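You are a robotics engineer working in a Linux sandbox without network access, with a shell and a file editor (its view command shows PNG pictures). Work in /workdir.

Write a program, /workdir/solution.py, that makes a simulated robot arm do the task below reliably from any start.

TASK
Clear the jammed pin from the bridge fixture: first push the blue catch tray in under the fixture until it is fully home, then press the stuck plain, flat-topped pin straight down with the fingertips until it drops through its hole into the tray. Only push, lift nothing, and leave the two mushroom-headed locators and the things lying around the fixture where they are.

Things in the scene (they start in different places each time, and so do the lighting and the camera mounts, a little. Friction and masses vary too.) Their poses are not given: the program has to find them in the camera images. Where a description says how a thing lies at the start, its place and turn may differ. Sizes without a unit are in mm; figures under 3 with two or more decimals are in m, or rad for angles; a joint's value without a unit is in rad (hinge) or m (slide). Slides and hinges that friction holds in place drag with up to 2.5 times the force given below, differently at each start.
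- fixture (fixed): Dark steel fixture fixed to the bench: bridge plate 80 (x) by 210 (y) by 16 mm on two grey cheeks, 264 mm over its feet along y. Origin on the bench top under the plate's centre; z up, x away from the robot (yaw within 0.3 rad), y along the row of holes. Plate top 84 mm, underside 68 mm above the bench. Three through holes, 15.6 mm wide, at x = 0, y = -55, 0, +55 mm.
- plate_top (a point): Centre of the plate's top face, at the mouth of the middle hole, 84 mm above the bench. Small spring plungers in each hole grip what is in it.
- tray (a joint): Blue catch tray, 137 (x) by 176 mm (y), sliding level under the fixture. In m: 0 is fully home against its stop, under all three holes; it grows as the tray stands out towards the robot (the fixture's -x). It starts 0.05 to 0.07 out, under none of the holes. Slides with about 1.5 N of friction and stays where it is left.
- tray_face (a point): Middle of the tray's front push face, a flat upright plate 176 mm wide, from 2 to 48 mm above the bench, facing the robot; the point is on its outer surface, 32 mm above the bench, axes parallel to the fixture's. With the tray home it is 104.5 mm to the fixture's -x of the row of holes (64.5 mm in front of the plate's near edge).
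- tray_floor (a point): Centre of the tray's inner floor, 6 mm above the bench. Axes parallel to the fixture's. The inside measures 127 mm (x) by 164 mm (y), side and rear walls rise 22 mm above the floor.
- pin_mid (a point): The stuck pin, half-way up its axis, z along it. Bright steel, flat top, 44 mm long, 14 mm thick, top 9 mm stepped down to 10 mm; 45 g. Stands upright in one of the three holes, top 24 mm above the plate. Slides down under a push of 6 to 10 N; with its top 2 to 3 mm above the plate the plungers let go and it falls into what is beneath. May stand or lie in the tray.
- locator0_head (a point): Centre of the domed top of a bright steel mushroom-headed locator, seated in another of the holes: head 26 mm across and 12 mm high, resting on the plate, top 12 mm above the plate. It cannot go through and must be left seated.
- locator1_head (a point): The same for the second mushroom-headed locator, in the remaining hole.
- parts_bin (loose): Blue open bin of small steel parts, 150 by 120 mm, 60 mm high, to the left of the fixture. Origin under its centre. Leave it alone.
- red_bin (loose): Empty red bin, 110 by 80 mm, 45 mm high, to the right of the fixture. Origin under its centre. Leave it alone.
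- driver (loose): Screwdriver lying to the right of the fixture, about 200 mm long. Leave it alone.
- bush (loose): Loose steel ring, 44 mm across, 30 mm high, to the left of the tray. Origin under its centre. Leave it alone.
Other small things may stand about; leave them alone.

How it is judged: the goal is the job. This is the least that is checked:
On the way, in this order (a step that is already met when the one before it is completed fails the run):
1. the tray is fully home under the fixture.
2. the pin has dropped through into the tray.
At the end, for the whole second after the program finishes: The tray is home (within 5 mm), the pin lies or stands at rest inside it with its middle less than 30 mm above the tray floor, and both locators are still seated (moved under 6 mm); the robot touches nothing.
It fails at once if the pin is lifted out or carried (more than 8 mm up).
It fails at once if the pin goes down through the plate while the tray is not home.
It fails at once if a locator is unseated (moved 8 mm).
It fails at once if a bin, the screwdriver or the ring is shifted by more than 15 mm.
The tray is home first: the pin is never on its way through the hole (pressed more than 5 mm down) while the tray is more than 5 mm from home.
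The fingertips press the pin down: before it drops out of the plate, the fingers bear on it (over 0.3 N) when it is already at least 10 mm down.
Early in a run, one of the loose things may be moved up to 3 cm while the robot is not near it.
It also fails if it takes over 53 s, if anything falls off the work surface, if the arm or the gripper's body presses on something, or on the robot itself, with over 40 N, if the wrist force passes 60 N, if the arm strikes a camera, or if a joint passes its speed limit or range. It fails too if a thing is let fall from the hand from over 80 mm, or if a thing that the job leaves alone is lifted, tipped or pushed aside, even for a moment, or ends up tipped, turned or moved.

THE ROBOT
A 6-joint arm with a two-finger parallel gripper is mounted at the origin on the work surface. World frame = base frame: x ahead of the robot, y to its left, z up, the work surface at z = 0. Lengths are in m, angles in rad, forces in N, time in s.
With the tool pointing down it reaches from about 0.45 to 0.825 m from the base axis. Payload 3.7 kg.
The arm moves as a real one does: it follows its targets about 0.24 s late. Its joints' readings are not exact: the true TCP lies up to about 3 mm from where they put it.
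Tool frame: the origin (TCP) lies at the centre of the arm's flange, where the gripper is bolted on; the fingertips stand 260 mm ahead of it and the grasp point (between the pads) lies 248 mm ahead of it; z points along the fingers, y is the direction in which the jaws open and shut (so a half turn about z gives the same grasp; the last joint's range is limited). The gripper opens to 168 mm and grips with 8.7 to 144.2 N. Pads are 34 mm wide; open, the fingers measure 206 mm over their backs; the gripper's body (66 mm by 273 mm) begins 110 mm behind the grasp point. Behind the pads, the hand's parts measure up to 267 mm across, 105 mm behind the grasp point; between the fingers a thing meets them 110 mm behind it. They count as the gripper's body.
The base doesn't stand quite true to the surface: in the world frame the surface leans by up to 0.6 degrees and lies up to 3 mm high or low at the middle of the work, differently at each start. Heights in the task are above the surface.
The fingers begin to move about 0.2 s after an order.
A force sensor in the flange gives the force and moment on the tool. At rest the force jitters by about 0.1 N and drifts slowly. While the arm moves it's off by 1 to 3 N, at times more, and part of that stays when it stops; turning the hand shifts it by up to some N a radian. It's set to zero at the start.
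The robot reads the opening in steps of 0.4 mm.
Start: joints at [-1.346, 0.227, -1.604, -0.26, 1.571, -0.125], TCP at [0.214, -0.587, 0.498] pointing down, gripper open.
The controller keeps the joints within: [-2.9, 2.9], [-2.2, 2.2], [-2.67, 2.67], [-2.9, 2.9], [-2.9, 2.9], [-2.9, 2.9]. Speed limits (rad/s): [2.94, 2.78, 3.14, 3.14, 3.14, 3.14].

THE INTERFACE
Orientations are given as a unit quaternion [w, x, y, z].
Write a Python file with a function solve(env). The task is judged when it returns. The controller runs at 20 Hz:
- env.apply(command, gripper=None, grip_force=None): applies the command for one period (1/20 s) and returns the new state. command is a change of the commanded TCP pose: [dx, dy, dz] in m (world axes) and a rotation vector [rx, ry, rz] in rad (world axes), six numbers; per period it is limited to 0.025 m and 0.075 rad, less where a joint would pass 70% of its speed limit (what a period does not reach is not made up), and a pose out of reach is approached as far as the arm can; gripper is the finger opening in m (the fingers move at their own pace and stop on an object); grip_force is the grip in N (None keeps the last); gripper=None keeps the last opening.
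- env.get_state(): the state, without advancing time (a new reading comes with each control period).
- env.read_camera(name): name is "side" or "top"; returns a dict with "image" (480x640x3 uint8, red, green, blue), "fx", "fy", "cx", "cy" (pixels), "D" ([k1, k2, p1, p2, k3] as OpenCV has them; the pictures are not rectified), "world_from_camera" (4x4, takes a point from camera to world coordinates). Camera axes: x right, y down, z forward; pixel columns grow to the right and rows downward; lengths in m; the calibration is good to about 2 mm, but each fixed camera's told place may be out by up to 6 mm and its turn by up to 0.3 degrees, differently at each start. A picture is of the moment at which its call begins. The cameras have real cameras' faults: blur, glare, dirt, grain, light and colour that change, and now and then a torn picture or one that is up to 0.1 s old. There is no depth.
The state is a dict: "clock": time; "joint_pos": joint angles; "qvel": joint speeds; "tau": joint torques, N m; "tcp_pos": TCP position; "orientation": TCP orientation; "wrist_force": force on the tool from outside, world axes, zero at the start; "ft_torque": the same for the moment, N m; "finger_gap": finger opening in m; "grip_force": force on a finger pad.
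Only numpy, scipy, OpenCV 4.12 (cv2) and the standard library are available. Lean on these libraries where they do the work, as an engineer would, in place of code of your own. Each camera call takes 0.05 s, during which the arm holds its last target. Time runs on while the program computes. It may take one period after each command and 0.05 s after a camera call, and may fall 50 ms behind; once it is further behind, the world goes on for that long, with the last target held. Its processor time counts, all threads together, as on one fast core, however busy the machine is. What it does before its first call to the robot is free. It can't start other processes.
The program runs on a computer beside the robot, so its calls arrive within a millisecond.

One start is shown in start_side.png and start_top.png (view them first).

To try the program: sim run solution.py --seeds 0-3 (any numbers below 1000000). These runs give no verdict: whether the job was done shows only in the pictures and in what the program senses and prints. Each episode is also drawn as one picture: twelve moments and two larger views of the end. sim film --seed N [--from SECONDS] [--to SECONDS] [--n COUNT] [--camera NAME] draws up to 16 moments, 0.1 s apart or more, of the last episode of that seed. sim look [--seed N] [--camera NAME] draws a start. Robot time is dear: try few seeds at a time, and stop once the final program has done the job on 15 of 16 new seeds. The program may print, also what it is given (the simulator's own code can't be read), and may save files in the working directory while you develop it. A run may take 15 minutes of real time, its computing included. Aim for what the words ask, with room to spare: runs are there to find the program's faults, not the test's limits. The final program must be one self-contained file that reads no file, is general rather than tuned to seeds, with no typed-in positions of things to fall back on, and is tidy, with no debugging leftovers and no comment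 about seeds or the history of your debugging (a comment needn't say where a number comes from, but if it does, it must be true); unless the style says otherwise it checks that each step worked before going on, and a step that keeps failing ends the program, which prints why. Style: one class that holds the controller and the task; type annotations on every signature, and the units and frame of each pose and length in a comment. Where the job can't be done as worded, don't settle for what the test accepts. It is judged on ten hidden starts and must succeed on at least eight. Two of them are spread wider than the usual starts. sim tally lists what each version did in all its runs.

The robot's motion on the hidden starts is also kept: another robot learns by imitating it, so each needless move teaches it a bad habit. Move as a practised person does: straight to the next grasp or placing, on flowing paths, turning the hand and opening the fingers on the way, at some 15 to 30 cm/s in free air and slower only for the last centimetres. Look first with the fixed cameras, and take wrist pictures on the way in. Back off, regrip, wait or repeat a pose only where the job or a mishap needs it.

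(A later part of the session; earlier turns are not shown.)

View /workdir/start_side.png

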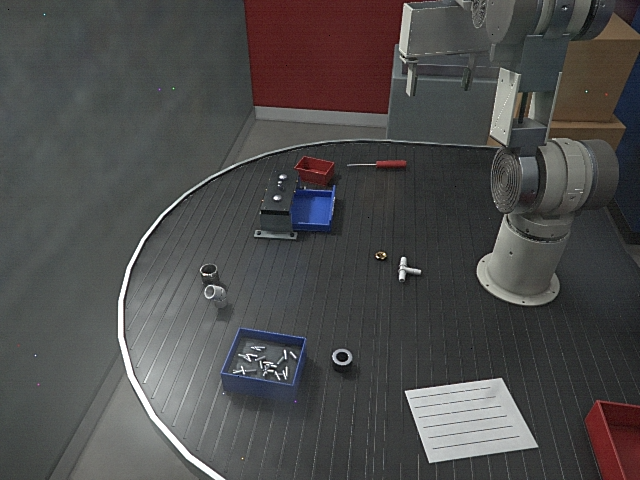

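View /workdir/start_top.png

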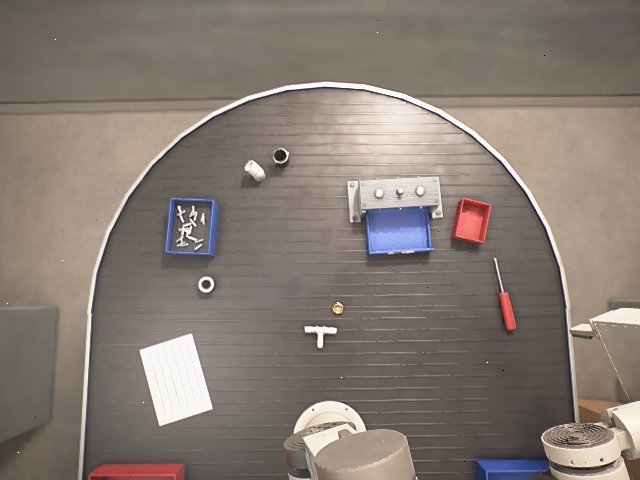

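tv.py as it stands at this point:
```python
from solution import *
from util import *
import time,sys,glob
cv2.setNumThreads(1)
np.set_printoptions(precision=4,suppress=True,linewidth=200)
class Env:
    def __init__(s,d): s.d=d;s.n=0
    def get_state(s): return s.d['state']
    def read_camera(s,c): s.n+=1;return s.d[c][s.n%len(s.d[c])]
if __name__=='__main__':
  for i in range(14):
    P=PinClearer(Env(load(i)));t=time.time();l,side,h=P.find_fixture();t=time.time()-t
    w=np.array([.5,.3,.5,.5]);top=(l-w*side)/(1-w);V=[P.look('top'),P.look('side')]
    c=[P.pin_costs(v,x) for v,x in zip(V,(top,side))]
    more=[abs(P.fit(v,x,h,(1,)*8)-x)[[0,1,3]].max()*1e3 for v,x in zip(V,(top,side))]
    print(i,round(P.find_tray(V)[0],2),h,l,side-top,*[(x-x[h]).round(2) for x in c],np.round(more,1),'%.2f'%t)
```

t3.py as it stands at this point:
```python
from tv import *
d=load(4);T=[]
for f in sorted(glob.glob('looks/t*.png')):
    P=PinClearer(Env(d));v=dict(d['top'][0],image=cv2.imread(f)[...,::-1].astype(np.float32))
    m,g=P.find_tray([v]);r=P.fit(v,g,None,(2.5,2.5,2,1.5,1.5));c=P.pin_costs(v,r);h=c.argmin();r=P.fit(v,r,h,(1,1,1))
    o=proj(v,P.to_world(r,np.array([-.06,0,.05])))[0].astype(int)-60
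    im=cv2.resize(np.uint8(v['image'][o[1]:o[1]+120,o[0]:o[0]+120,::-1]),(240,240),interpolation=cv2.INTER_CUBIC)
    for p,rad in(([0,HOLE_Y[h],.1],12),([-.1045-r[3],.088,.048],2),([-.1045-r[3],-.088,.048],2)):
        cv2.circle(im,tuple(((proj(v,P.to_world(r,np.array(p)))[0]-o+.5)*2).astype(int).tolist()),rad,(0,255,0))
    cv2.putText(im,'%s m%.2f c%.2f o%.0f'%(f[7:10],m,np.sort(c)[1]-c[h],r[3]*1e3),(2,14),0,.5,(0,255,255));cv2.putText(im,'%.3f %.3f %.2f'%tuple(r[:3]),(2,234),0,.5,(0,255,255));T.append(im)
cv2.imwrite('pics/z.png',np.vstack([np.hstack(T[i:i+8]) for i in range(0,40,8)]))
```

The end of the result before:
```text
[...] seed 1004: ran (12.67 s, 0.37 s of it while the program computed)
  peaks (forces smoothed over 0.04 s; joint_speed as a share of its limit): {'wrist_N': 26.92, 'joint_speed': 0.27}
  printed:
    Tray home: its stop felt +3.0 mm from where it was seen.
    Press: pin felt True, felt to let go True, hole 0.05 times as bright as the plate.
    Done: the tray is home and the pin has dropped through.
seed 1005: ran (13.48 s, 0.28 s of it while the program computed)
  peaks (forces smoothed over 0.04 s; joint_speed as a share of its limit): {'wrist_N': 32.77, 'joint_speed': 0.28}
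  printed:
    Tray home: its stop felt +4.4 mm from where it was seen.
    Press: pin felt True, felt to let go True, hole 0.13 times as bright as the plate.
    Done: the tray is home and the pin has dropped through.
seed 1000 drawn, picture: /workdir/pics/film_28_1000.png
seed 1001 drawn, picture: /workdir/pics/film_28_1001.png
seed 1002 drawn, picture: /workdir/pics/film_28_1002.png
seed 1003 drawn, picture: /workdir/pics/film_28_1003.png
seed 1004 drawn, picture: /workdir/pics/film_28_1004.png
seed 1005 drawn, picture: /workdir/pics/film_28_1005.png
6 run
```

```bash
cd /workdir; sim run solution.py --seeds 1006-1015 | grep -v -e drawn -e printed; sim tally | tail -8; python3 - <<'E'
import cv2,glob,numpy as np
T=[]
for n in range(1000,1016):
    im=cv2.imread(glob.glob(f'pics/film_*_{n}.png')[0])[800:1080,750:1030];im=cv2.resize(im,(480,480),interpolation=cv2.INTER_CUBIC);cv2.putText(im,str(n),(5,20),0,.7,(0,255,255));T.append(im)
cv2.imwrite('pics/z.png',np.vstack([np.hstack(T[i:i+4]) for i in range(0,16,4)]))
E
awk 'length>100' solution.py
```

View /workdir/pics/z.png

```text
seed 1006: ran (12.82 s, 0.32 s of it while the program computed)
  peaks (forces smoothed over 0.04 s; joint_speed as a share of its limit): {'wrist_N': 31.24, 'joint_speed': 0.29}
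    Tray home: its stop felt +0.9 mm from where it was seen.
    Press: pin felt True, felt to let go True, hole 0.06 times as bright as the plate.
    Done: the tray is home and the pin has dropped through.
seed 1007: ran (4.42 s, 2.22 s of it while the program computed)
  peaks (forces smoothed over 0.04 s; joint_speed as a share of its limit): {'wrist_N': 0.04, 'joint_speed': 0.0}
    Stopped: the cameras disagree about the fixture.
seed 1008: ran (12.92 s, 0.27 s of it while the program computed)
  peaks (forces smoothed over 0.04 s; joint_speed as a share of its limit): {'wrist_N': 26.71, 'joint_speed': 0.25}
    Tray home: its stop felt -1.8 mm from where it was seen.
    Press: pin felt True, felt to let go True, hole 0.06 times as bright as the plate.
    Done: the tray is home and the pin has dropped through.
seed 1009: ran (13.16 s, 0.31 s of it while the program computed)
  peaks (forces smoothed over 0.04 s; joint_speed as a share of its limit): {'wrist_N': 33.85, 'joint_speed': 0.3}
    Tray home: its stop felt +1.8 mm from where it was seen.
    Press: pin felt True, felt to let go True, hole 0.13 times as bright as the plate.
    Done: the tray is home and the pin has dropped through.
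seed 1010: ran (13.04 s, 0.29 s of it while the program computed)
  peaks (forces smoothed over 0.04 s; joint_speed as a share of its limit): {'wrist_N': 34.79, 'joint_speed': 0.31}
    Tray home: its stop felt +5.8 mm from where it was seen.
    Press: pin felt True, felt to let go True, hole 0.29 times as bright as the plate.
    Done: the tray is home and the pin has dropped through.
seed 1011: ran (13.22 s, 0.62 s of it while the program computed)
  peaks (forces smoothed over 0.04 s; joint_speed as a share of its limit): {'wrist_N': 34.74, 'joint_speed': 0.3}
    Tray home: its stop felt -1.0 mm from where it was seen.
    Press: pin felt True, felt to let go True, hole 0.08 times as bright as the plate.
    Done: the tray is home and the pin has dropped through.
seed 1012: ran (13.58 s, 0.48 s of it while the program computed)
  peaks (forces smoothed over 0.04 s; joint_speed as a share of its limit): {'wrist_N': 33.29, 'joint_speed': 0.28}
    Tray home: its stop felt -0.7 mm from where it was seen.
    Press: pin felt True, felt to let go True, hole 0.01 times as bright as the plate.
    Done: the tray is home and the pin has dropped through.
seed 1013: ran (13.32 s, 0.23 s of it while the program computed)
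  peaks (forces smoothed over 0.04 s; joint_speed as a share of its limit): {'wrist_N': 25.74, 'joint_speed': 0.29}
    Tray home: its stop felt +2.2 mm from where it was seen.
    Press: pin felt True, felt to let go True, hole 0.14 times as bright as the plate.
    Done: the tray is home and the pin has dropped through.
seed 1014: ran (12.94 s, 0.39 s of it while the program computed)
  peaks (forces smoothed over 0.04 s; joint_speed as a share of its limit): {'wrist_N': 32.49, 'joint_speed': 0.31}
    Tray home: its stop felt +3.4 mm from where it was seen.
    Press: pin felt True, felt to let go True, hole 0.24 times as bright as the plate.
    Done: the tray is home and the pin has dropped through.
seed 1015: ran (13.53 s, 0.63 s of it while the program computed)
  peaks (forces smoothed over 0.04 s; joint_speed as a share of its limit): {'wrist_N': 33.02, 'joint_speed': 0.29}
    Tray home: its stop felt +5.3 mm from where it was seen.
    Press: pin felt True, felt to let go True, hole 0.22 times as bright as the plate.
    Done: the tray is home and the pin has dropped through.
10 run
version 1, cap.py: 2 runs, on seeds 0-1; peak wrist force 0 N, highest fall 0 mm, largest shift of a thing to be left alone 0 mm
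version 2, cap.py: 12 runs, on seeds 2-13; peak wrist force 0 N, highest fall 0 mm, largest shift of a thing to be left alone 0 mm
version 3, probe.py: 1 runs, on seeds 13; peak wrist force 62 N, highest fall 0 mm, largest shift of a thing to be left alone 0 mm
version 4, probe.py: 1 runs, on seeds 13; peak wrist force 47 N, highest fall 28 mm, largest shift of a thing to be left alone 0 mm
version 5, dev.py: 3 runs, on seeds 9-11; peak wrist force 31 N, highest fall 32 mm, largest shift of a thing to be left alone 0 mm
version 6, dev.py: 3 runs, on seeds 211,230,239; peak wrist force 30 N, highest fall 30 mm, largest shift of a thing to be left alone 0 mm
version 7, solution.py as it stands: 16 runs, on seeds 1000-1015; peak wrist force 35 N, highest fall 28 mm, largest shift of a thing to be left alone 0 mm
Traceback (most recent call last):
  File "<stdin>", line 4, in <module>
IndexError: list index out of range
```

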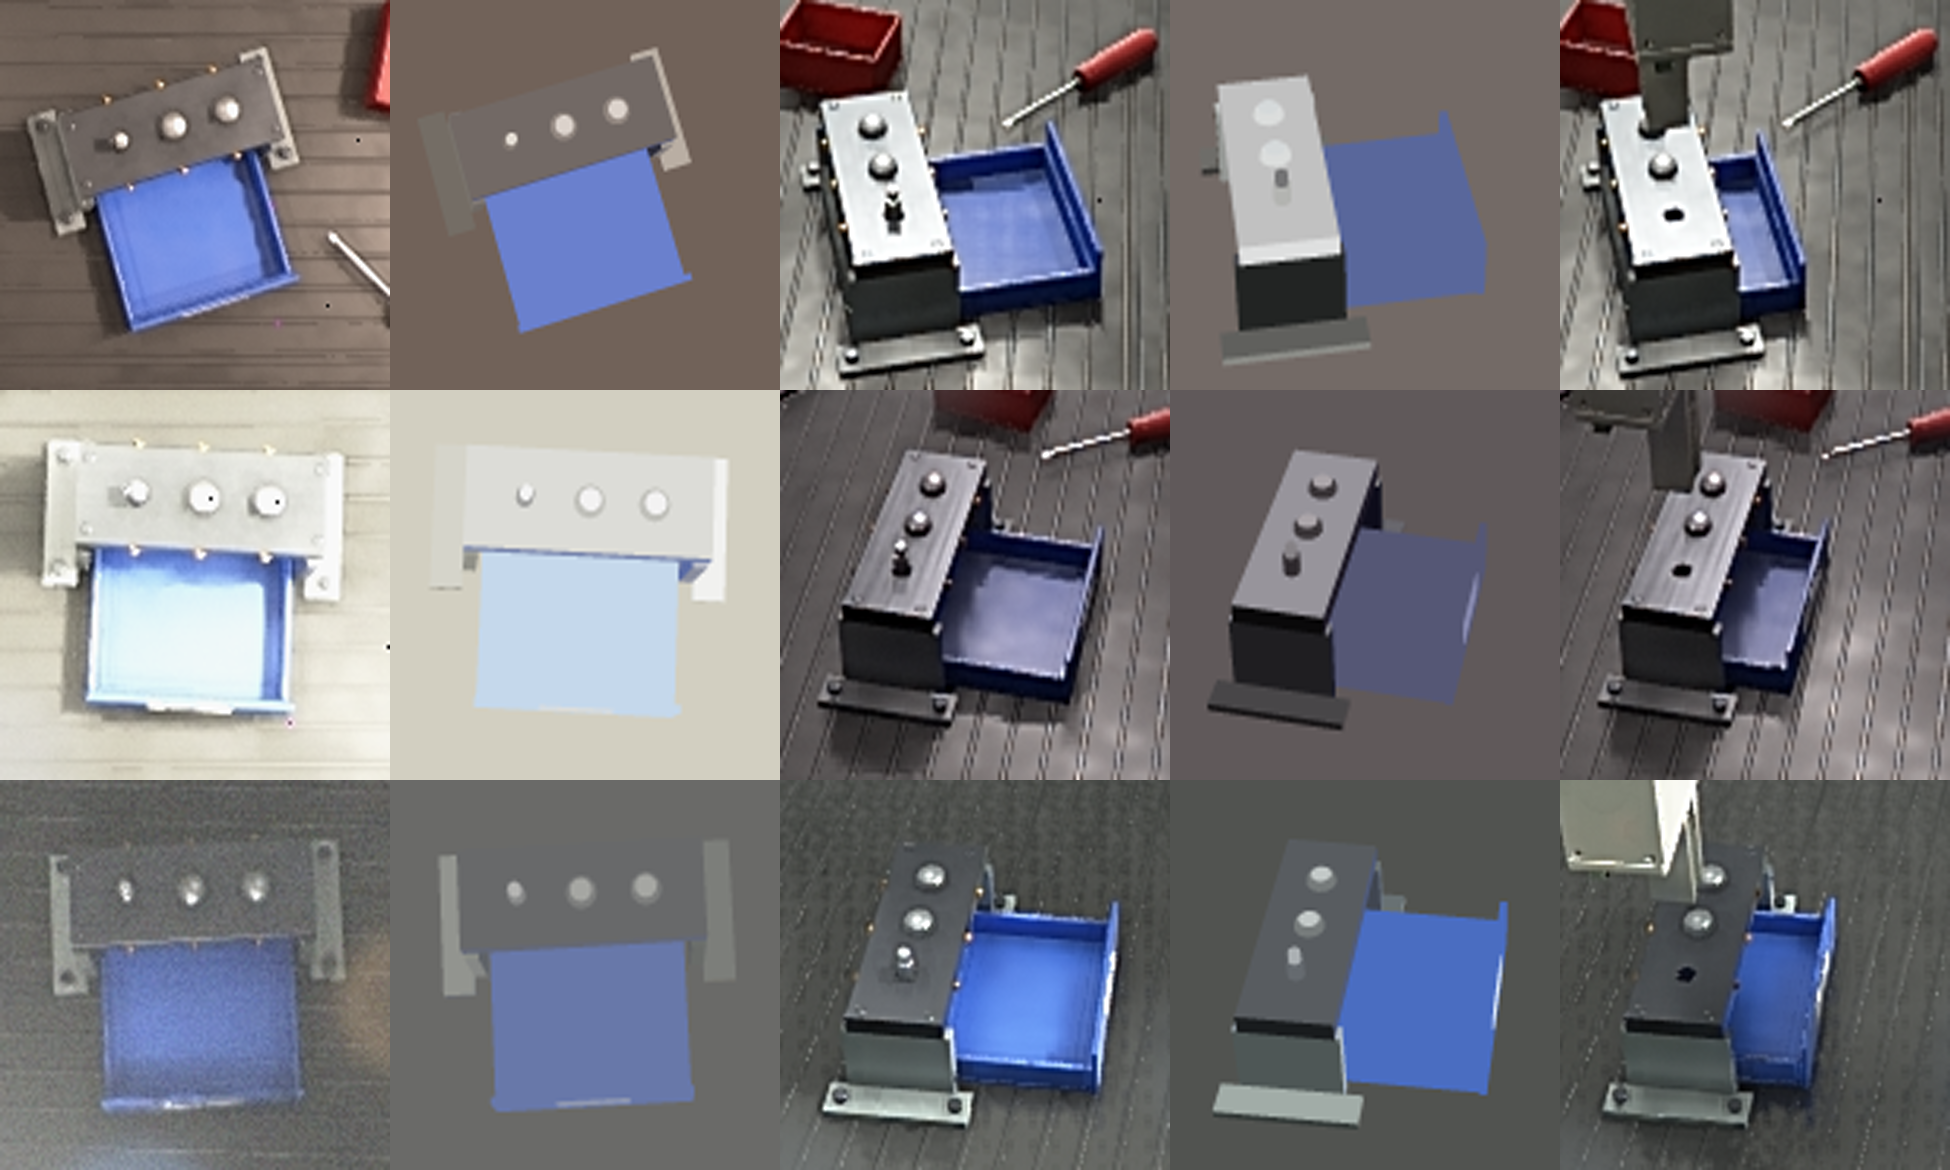

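```bash
cd /workdir; ls pics | grep film; 
for c in top side; do cp $(sim look --seed 1007 --camera $c | awk '{print $2}') looks/f_$c.png; done
for n in $(seq 1000 1015); do cp $(sim film --seed $n --from 12.2 --n 1 --camera side | grep -o '/workdir.*png') looks/e$n.png; done 2>&1 | tail -4
python3 - <<'E'
import cv2,glob,numpy as np
cv2.imwrite('pics/f.png',np.hstack([cv2.resize(cv2.imread(f'looks/f_{c}.png'),None,fx=1.5,fy=1.5,interpolation=cv2.INTER_CUBIC) for c in('top','side')]))
T=[]
for f in sorted(glob.glob('looks/e*.png')):
    im=cv2.imread(f);sh=im.shape;im=im[:,:sh[0]*4//3];im=cv2.resize(im,(640,480),interpolation=cv2.INTER_CUBIC)[140:370,180:410];im=cv2.resize(im,(380,380),interpolation=cv2.INTER_CUBIC);cv2.putText(im,f[7:11],(5,20),0,.7,(0,255,255));T.append(im)
print(sh,len(T));T+=[T[0]*0]*(-len(T)%5)
cv2.imwrite('pics/e.png',np.vstack([np.hstack(T[i:i+5]) for i in range(0,len(T),5)]))
E
```

View /workdir/pics/f.png

View /workdir/pics/e.png

```text
film_15_13.png
film_16_13.png
film_19_10.png
film_19_11.png
film_19_9.png
film_20_239.png
film_21_211.png
film_22_230.png
film_28_1000.png
film_28_1001.png
film_28_1002.png
film_28_1003.png
film_28_1004.png
film_28_1005.png
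film_38_1006.png
film_38_1008.png
film_38_1009.png
film_38_1010.png
film_38_1011.png
film_38_1012.png
film_38_1013.png
film_38_1014.png
film_38_1015.png
(450, 1200, 3) 16
```

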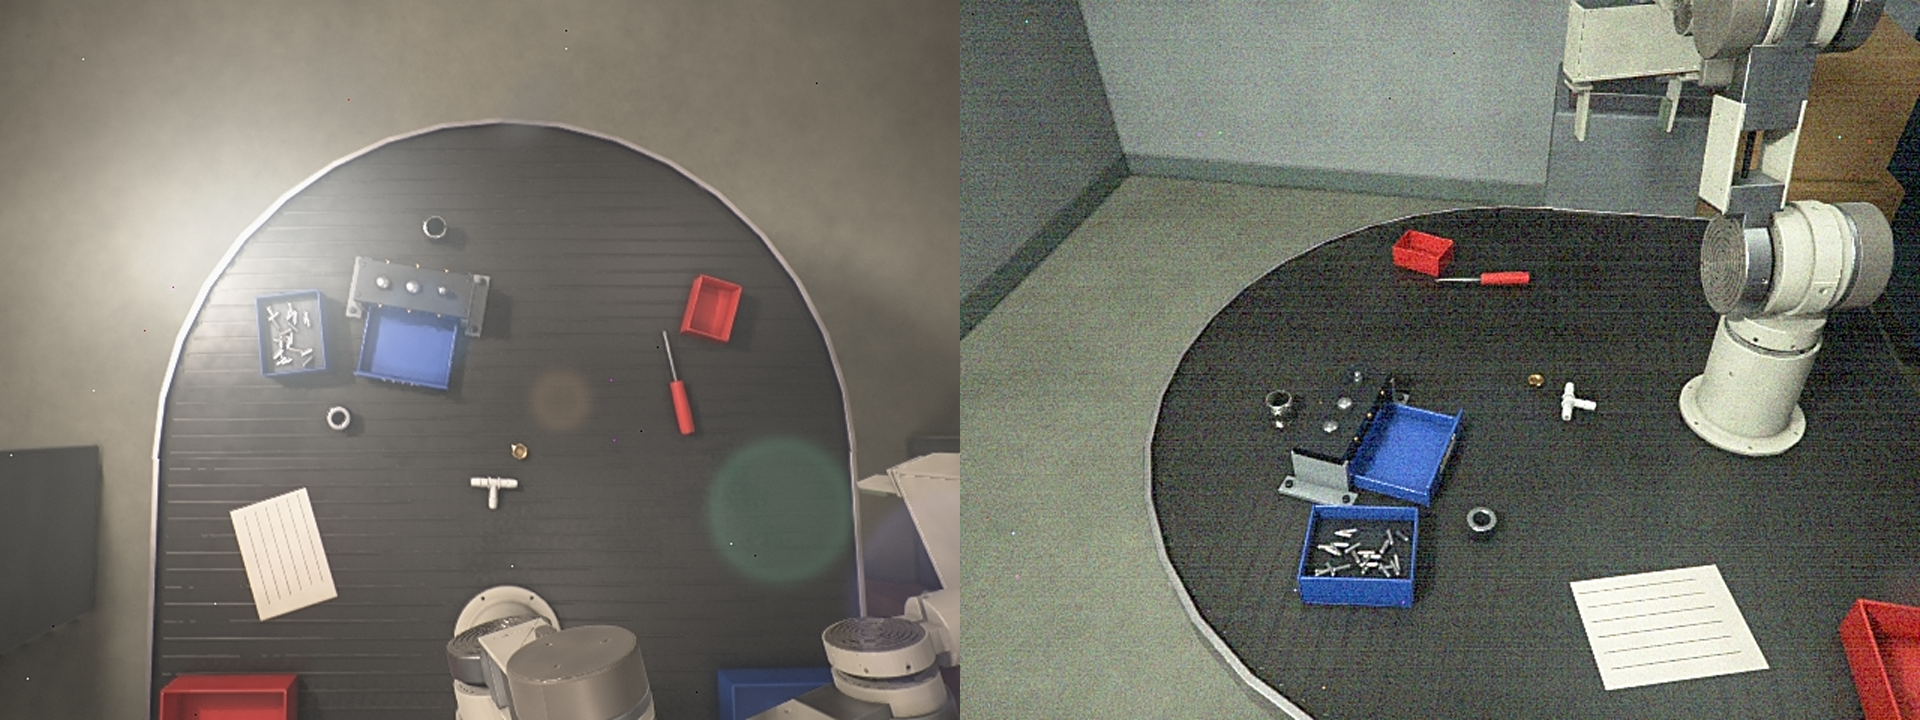

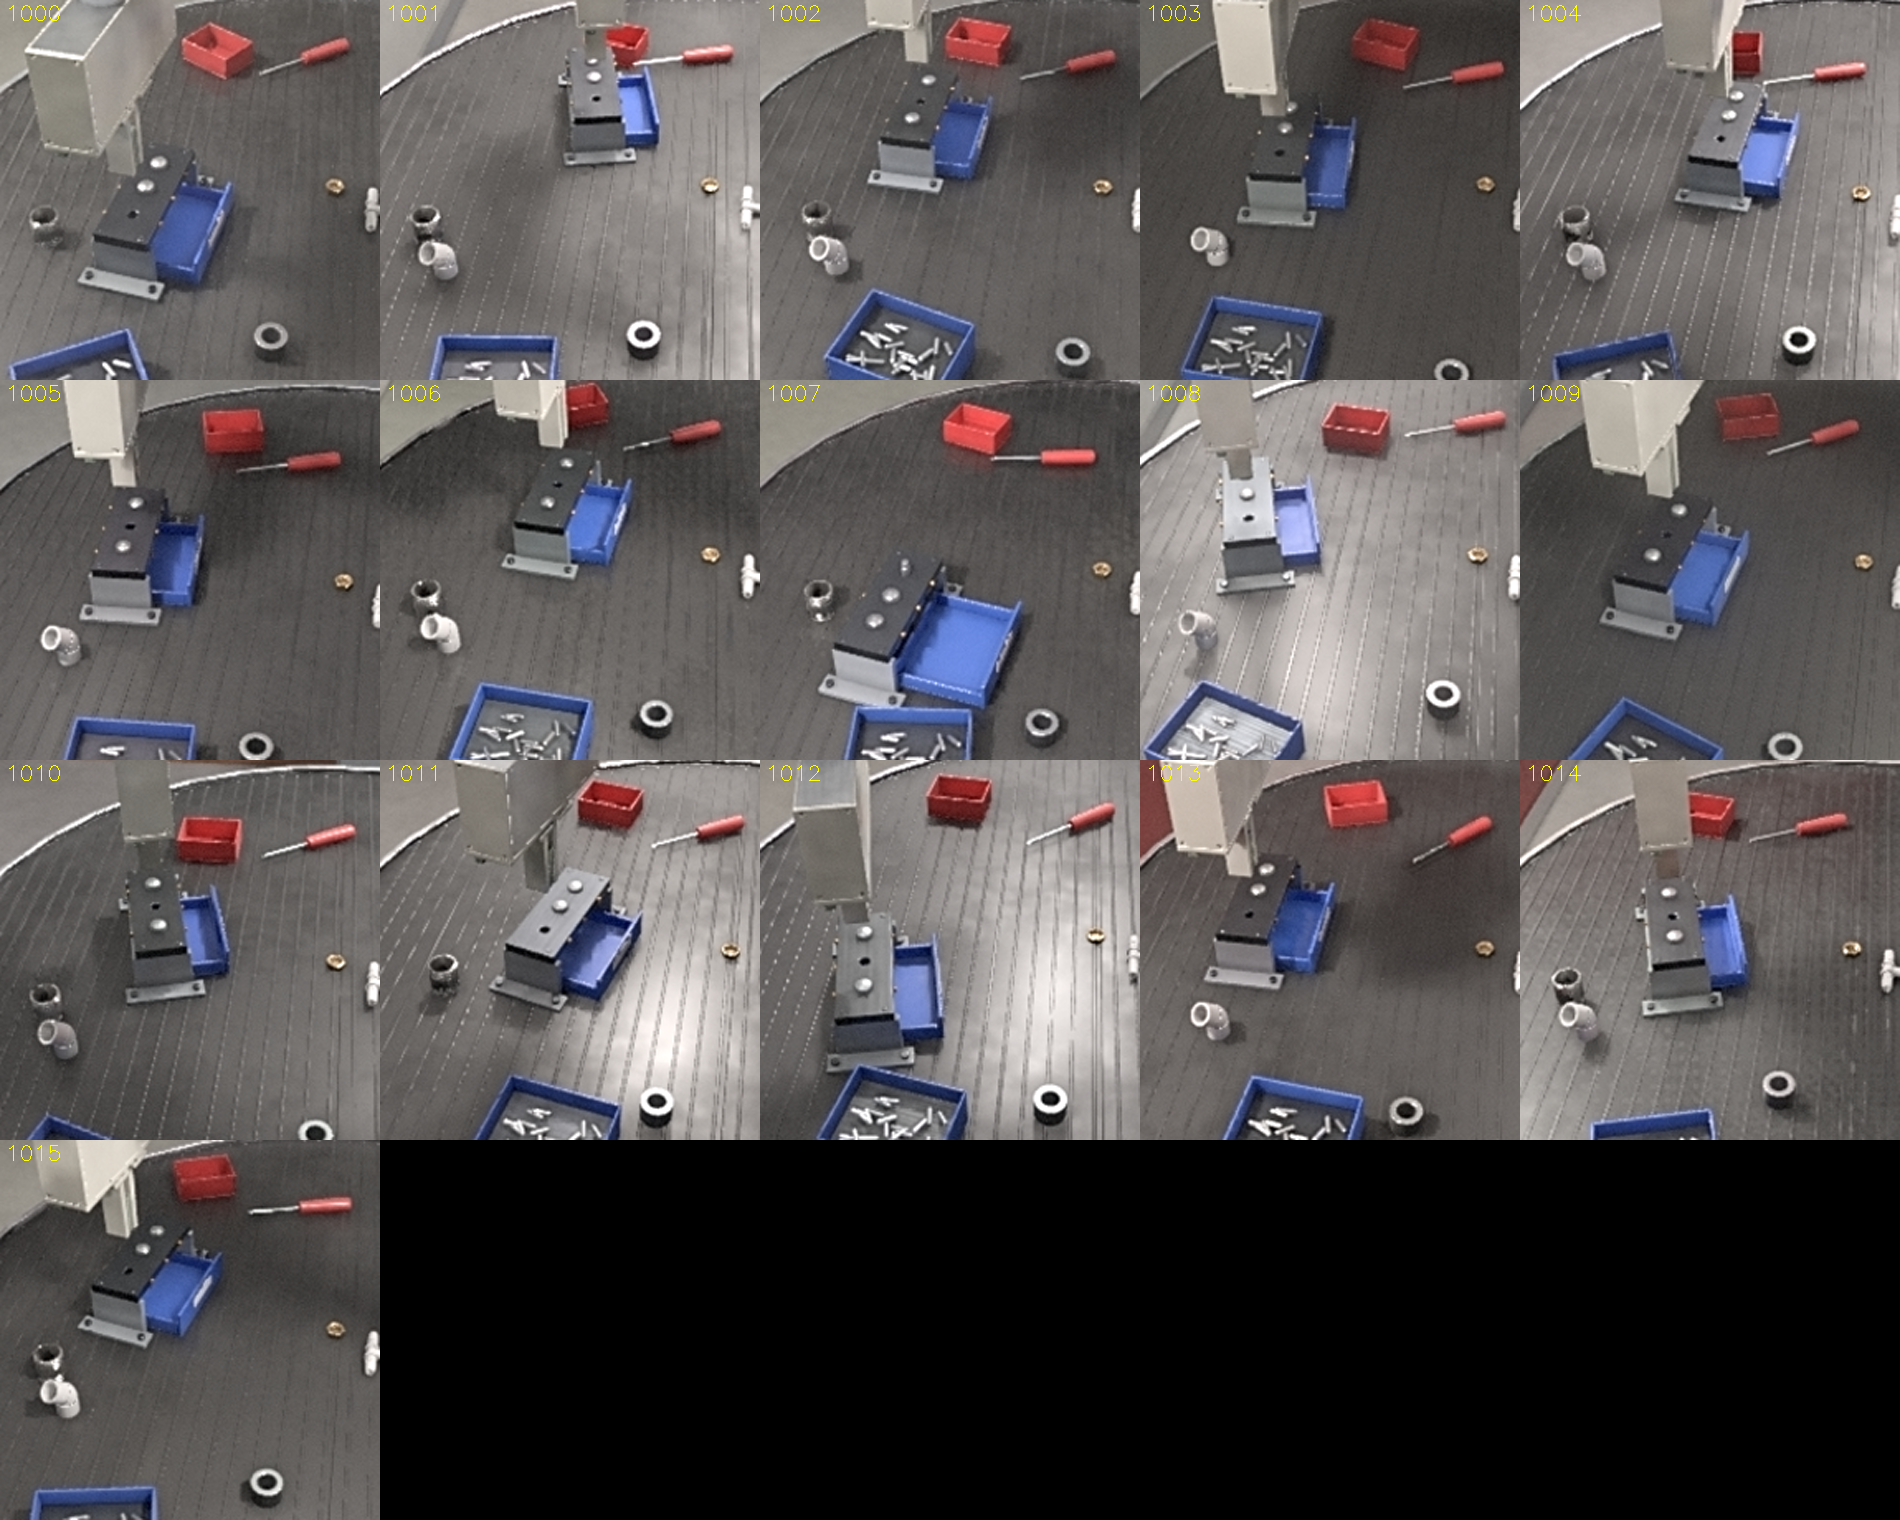

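```bash
cd /workdir; python3 - <<'E'
from tv import *
for i in (0,3,4,6,8):
    d=load(i);P=PinClearer(Env(d));V=[dict(d[c][0],image=cv2.imread(f'looks/f_{c}.png')[...,::-1].astype(np.float32)) for c in('top','side')]
    m,g=P.find_tray(V);print(i,'both',round(m,2),g,*[P.fit(v,P.fit(v,g,None,3.),0,1.2) for v in V])
    for v in V:
        m,g=P.find_tray([v]);r=P.fit(v,g,None,3.);print('   ',round(m,2),g,r,P.fit(v,r,0,1.2),P.fit(v,g,0,1.2))
E
```

```text
0 both 0.76 [ 0.658   0.1341 -0.2     0.06  ] [ 0.6477  0.1439 -0.1844  0.0474] [ 0.6461  0.1497 -0.1474  0.0493]
    0.82 [ 0.658   0.1341 -0.2     0.06  ] [ 0.6473  0.1413 -0.188   0.0459] [ 0.6477  0.1439 -0.1844  0.0474] [ 0.6615  0.1422 -0.178   0.0614]
    0.71 [ 0.6709  0.1351 -0.15    0.06  ] [ 0.645   0.1494 -0.141   0.0489] [ 0.6453  0.1499 -0.1447  0.0485] [ 0.6529  0.1482 -0.1432  0.0557]
3 both 0.72 [ 0.63    0.1501 -0.2     0.06  ] [ 0.6112  0.1794 -0.14    0.0379] [ 0.6375  0.1334 -0.1432  0.0525]
    0.81 [ 0.6309  0.1711 -0.15    0.06  ] [ 0.622   0.1738 -0.152   0.0477] [ 0.6115  0.1793 -0.1407  0.0381] [ 0.6378  0.1755 -0.1417  0.0649]
    0.71 [ 0.6629  0.1111 -0.15    0.06  ] [ 0.6427  0.1309 -0.1354  0.0607] [ 0.6415  0.1318 -0.1496  0.062 ] [ 0.6449  0.131  -0.1469  0.0381]
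4 both 0.71 [ 0.6549  0.1471 -0.15    0.06  ] [ 0.6361  0.1742 -0.1445  0.0374] [ 0.6382  0.1268 -0.1989  0.0648]
    0.8 [ 0.6589  0.1671 -0.15    0.06  ] [ 0.6467  0.1682 -0.1561  0.047 ] [ 0.6364  0.1741 -0.1449  0.0377] [ 0.6645  0.1699 -0.147   0.0663]
    0.71 [ 0.658   0.1141 -0.2     0.06  ] [ 0.6384  0.1266 -0.1857  0.0597] [ 0.6379  0.1271 -0.1948  0.0596] [ 0.6544  0.1228 -0.2083  0.0557]
6 both 0.73 [ 0.6549  0.1351 -0.15    0.06  ] [ 0.6375  0.1475 -0.1578  0.039 ] [ 0.6442  0.1177 -0.1468  0.0659]
    0.81 [ 0.6589  0.1431 -0.15    0.06  ] [ 0.6468  0.1428 -0.1661  0.047 ] [ 0.6374  0.1475 -0.1573  0.0389] [ 0.6624  0.1442 -0.1534  0.064 ]
    0.71 [ 0.6629  0.0991 -0.15    0.06  ] [ 0.6452  0.1162 -0.137   0.0627] [ 0.6442  0.1174 -0.1484  0.066 ] [ 0.6454  0.1177 -0.1393  0.0403]
8 both 0.73 [ 0.646   0.1221 -0.2     0.06  ] [ 0.6289  0.1419 -0.1473  0.038 ] [ 0.6588  0.1298 -0.1784  0.0633]
    0.82 [ 0.6509  0.1351 -0.15    0.06  ] [ 0.6389  0.1373 -0.155   0.0468] [ 0.6295  0.1417 -0.1487  0.0386] [ 0.6537  0.1392 -0.1413  0.0628]
    0.71 [ 0.678   0.1101 -0.2     0.06  ] [ 0.6594  0.1289 -0.1685  0.0618] [ 0.6585  0.1298 -0.18    0.0636] [ 0.6601  0.1291 -0.1816  0.0389]
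```

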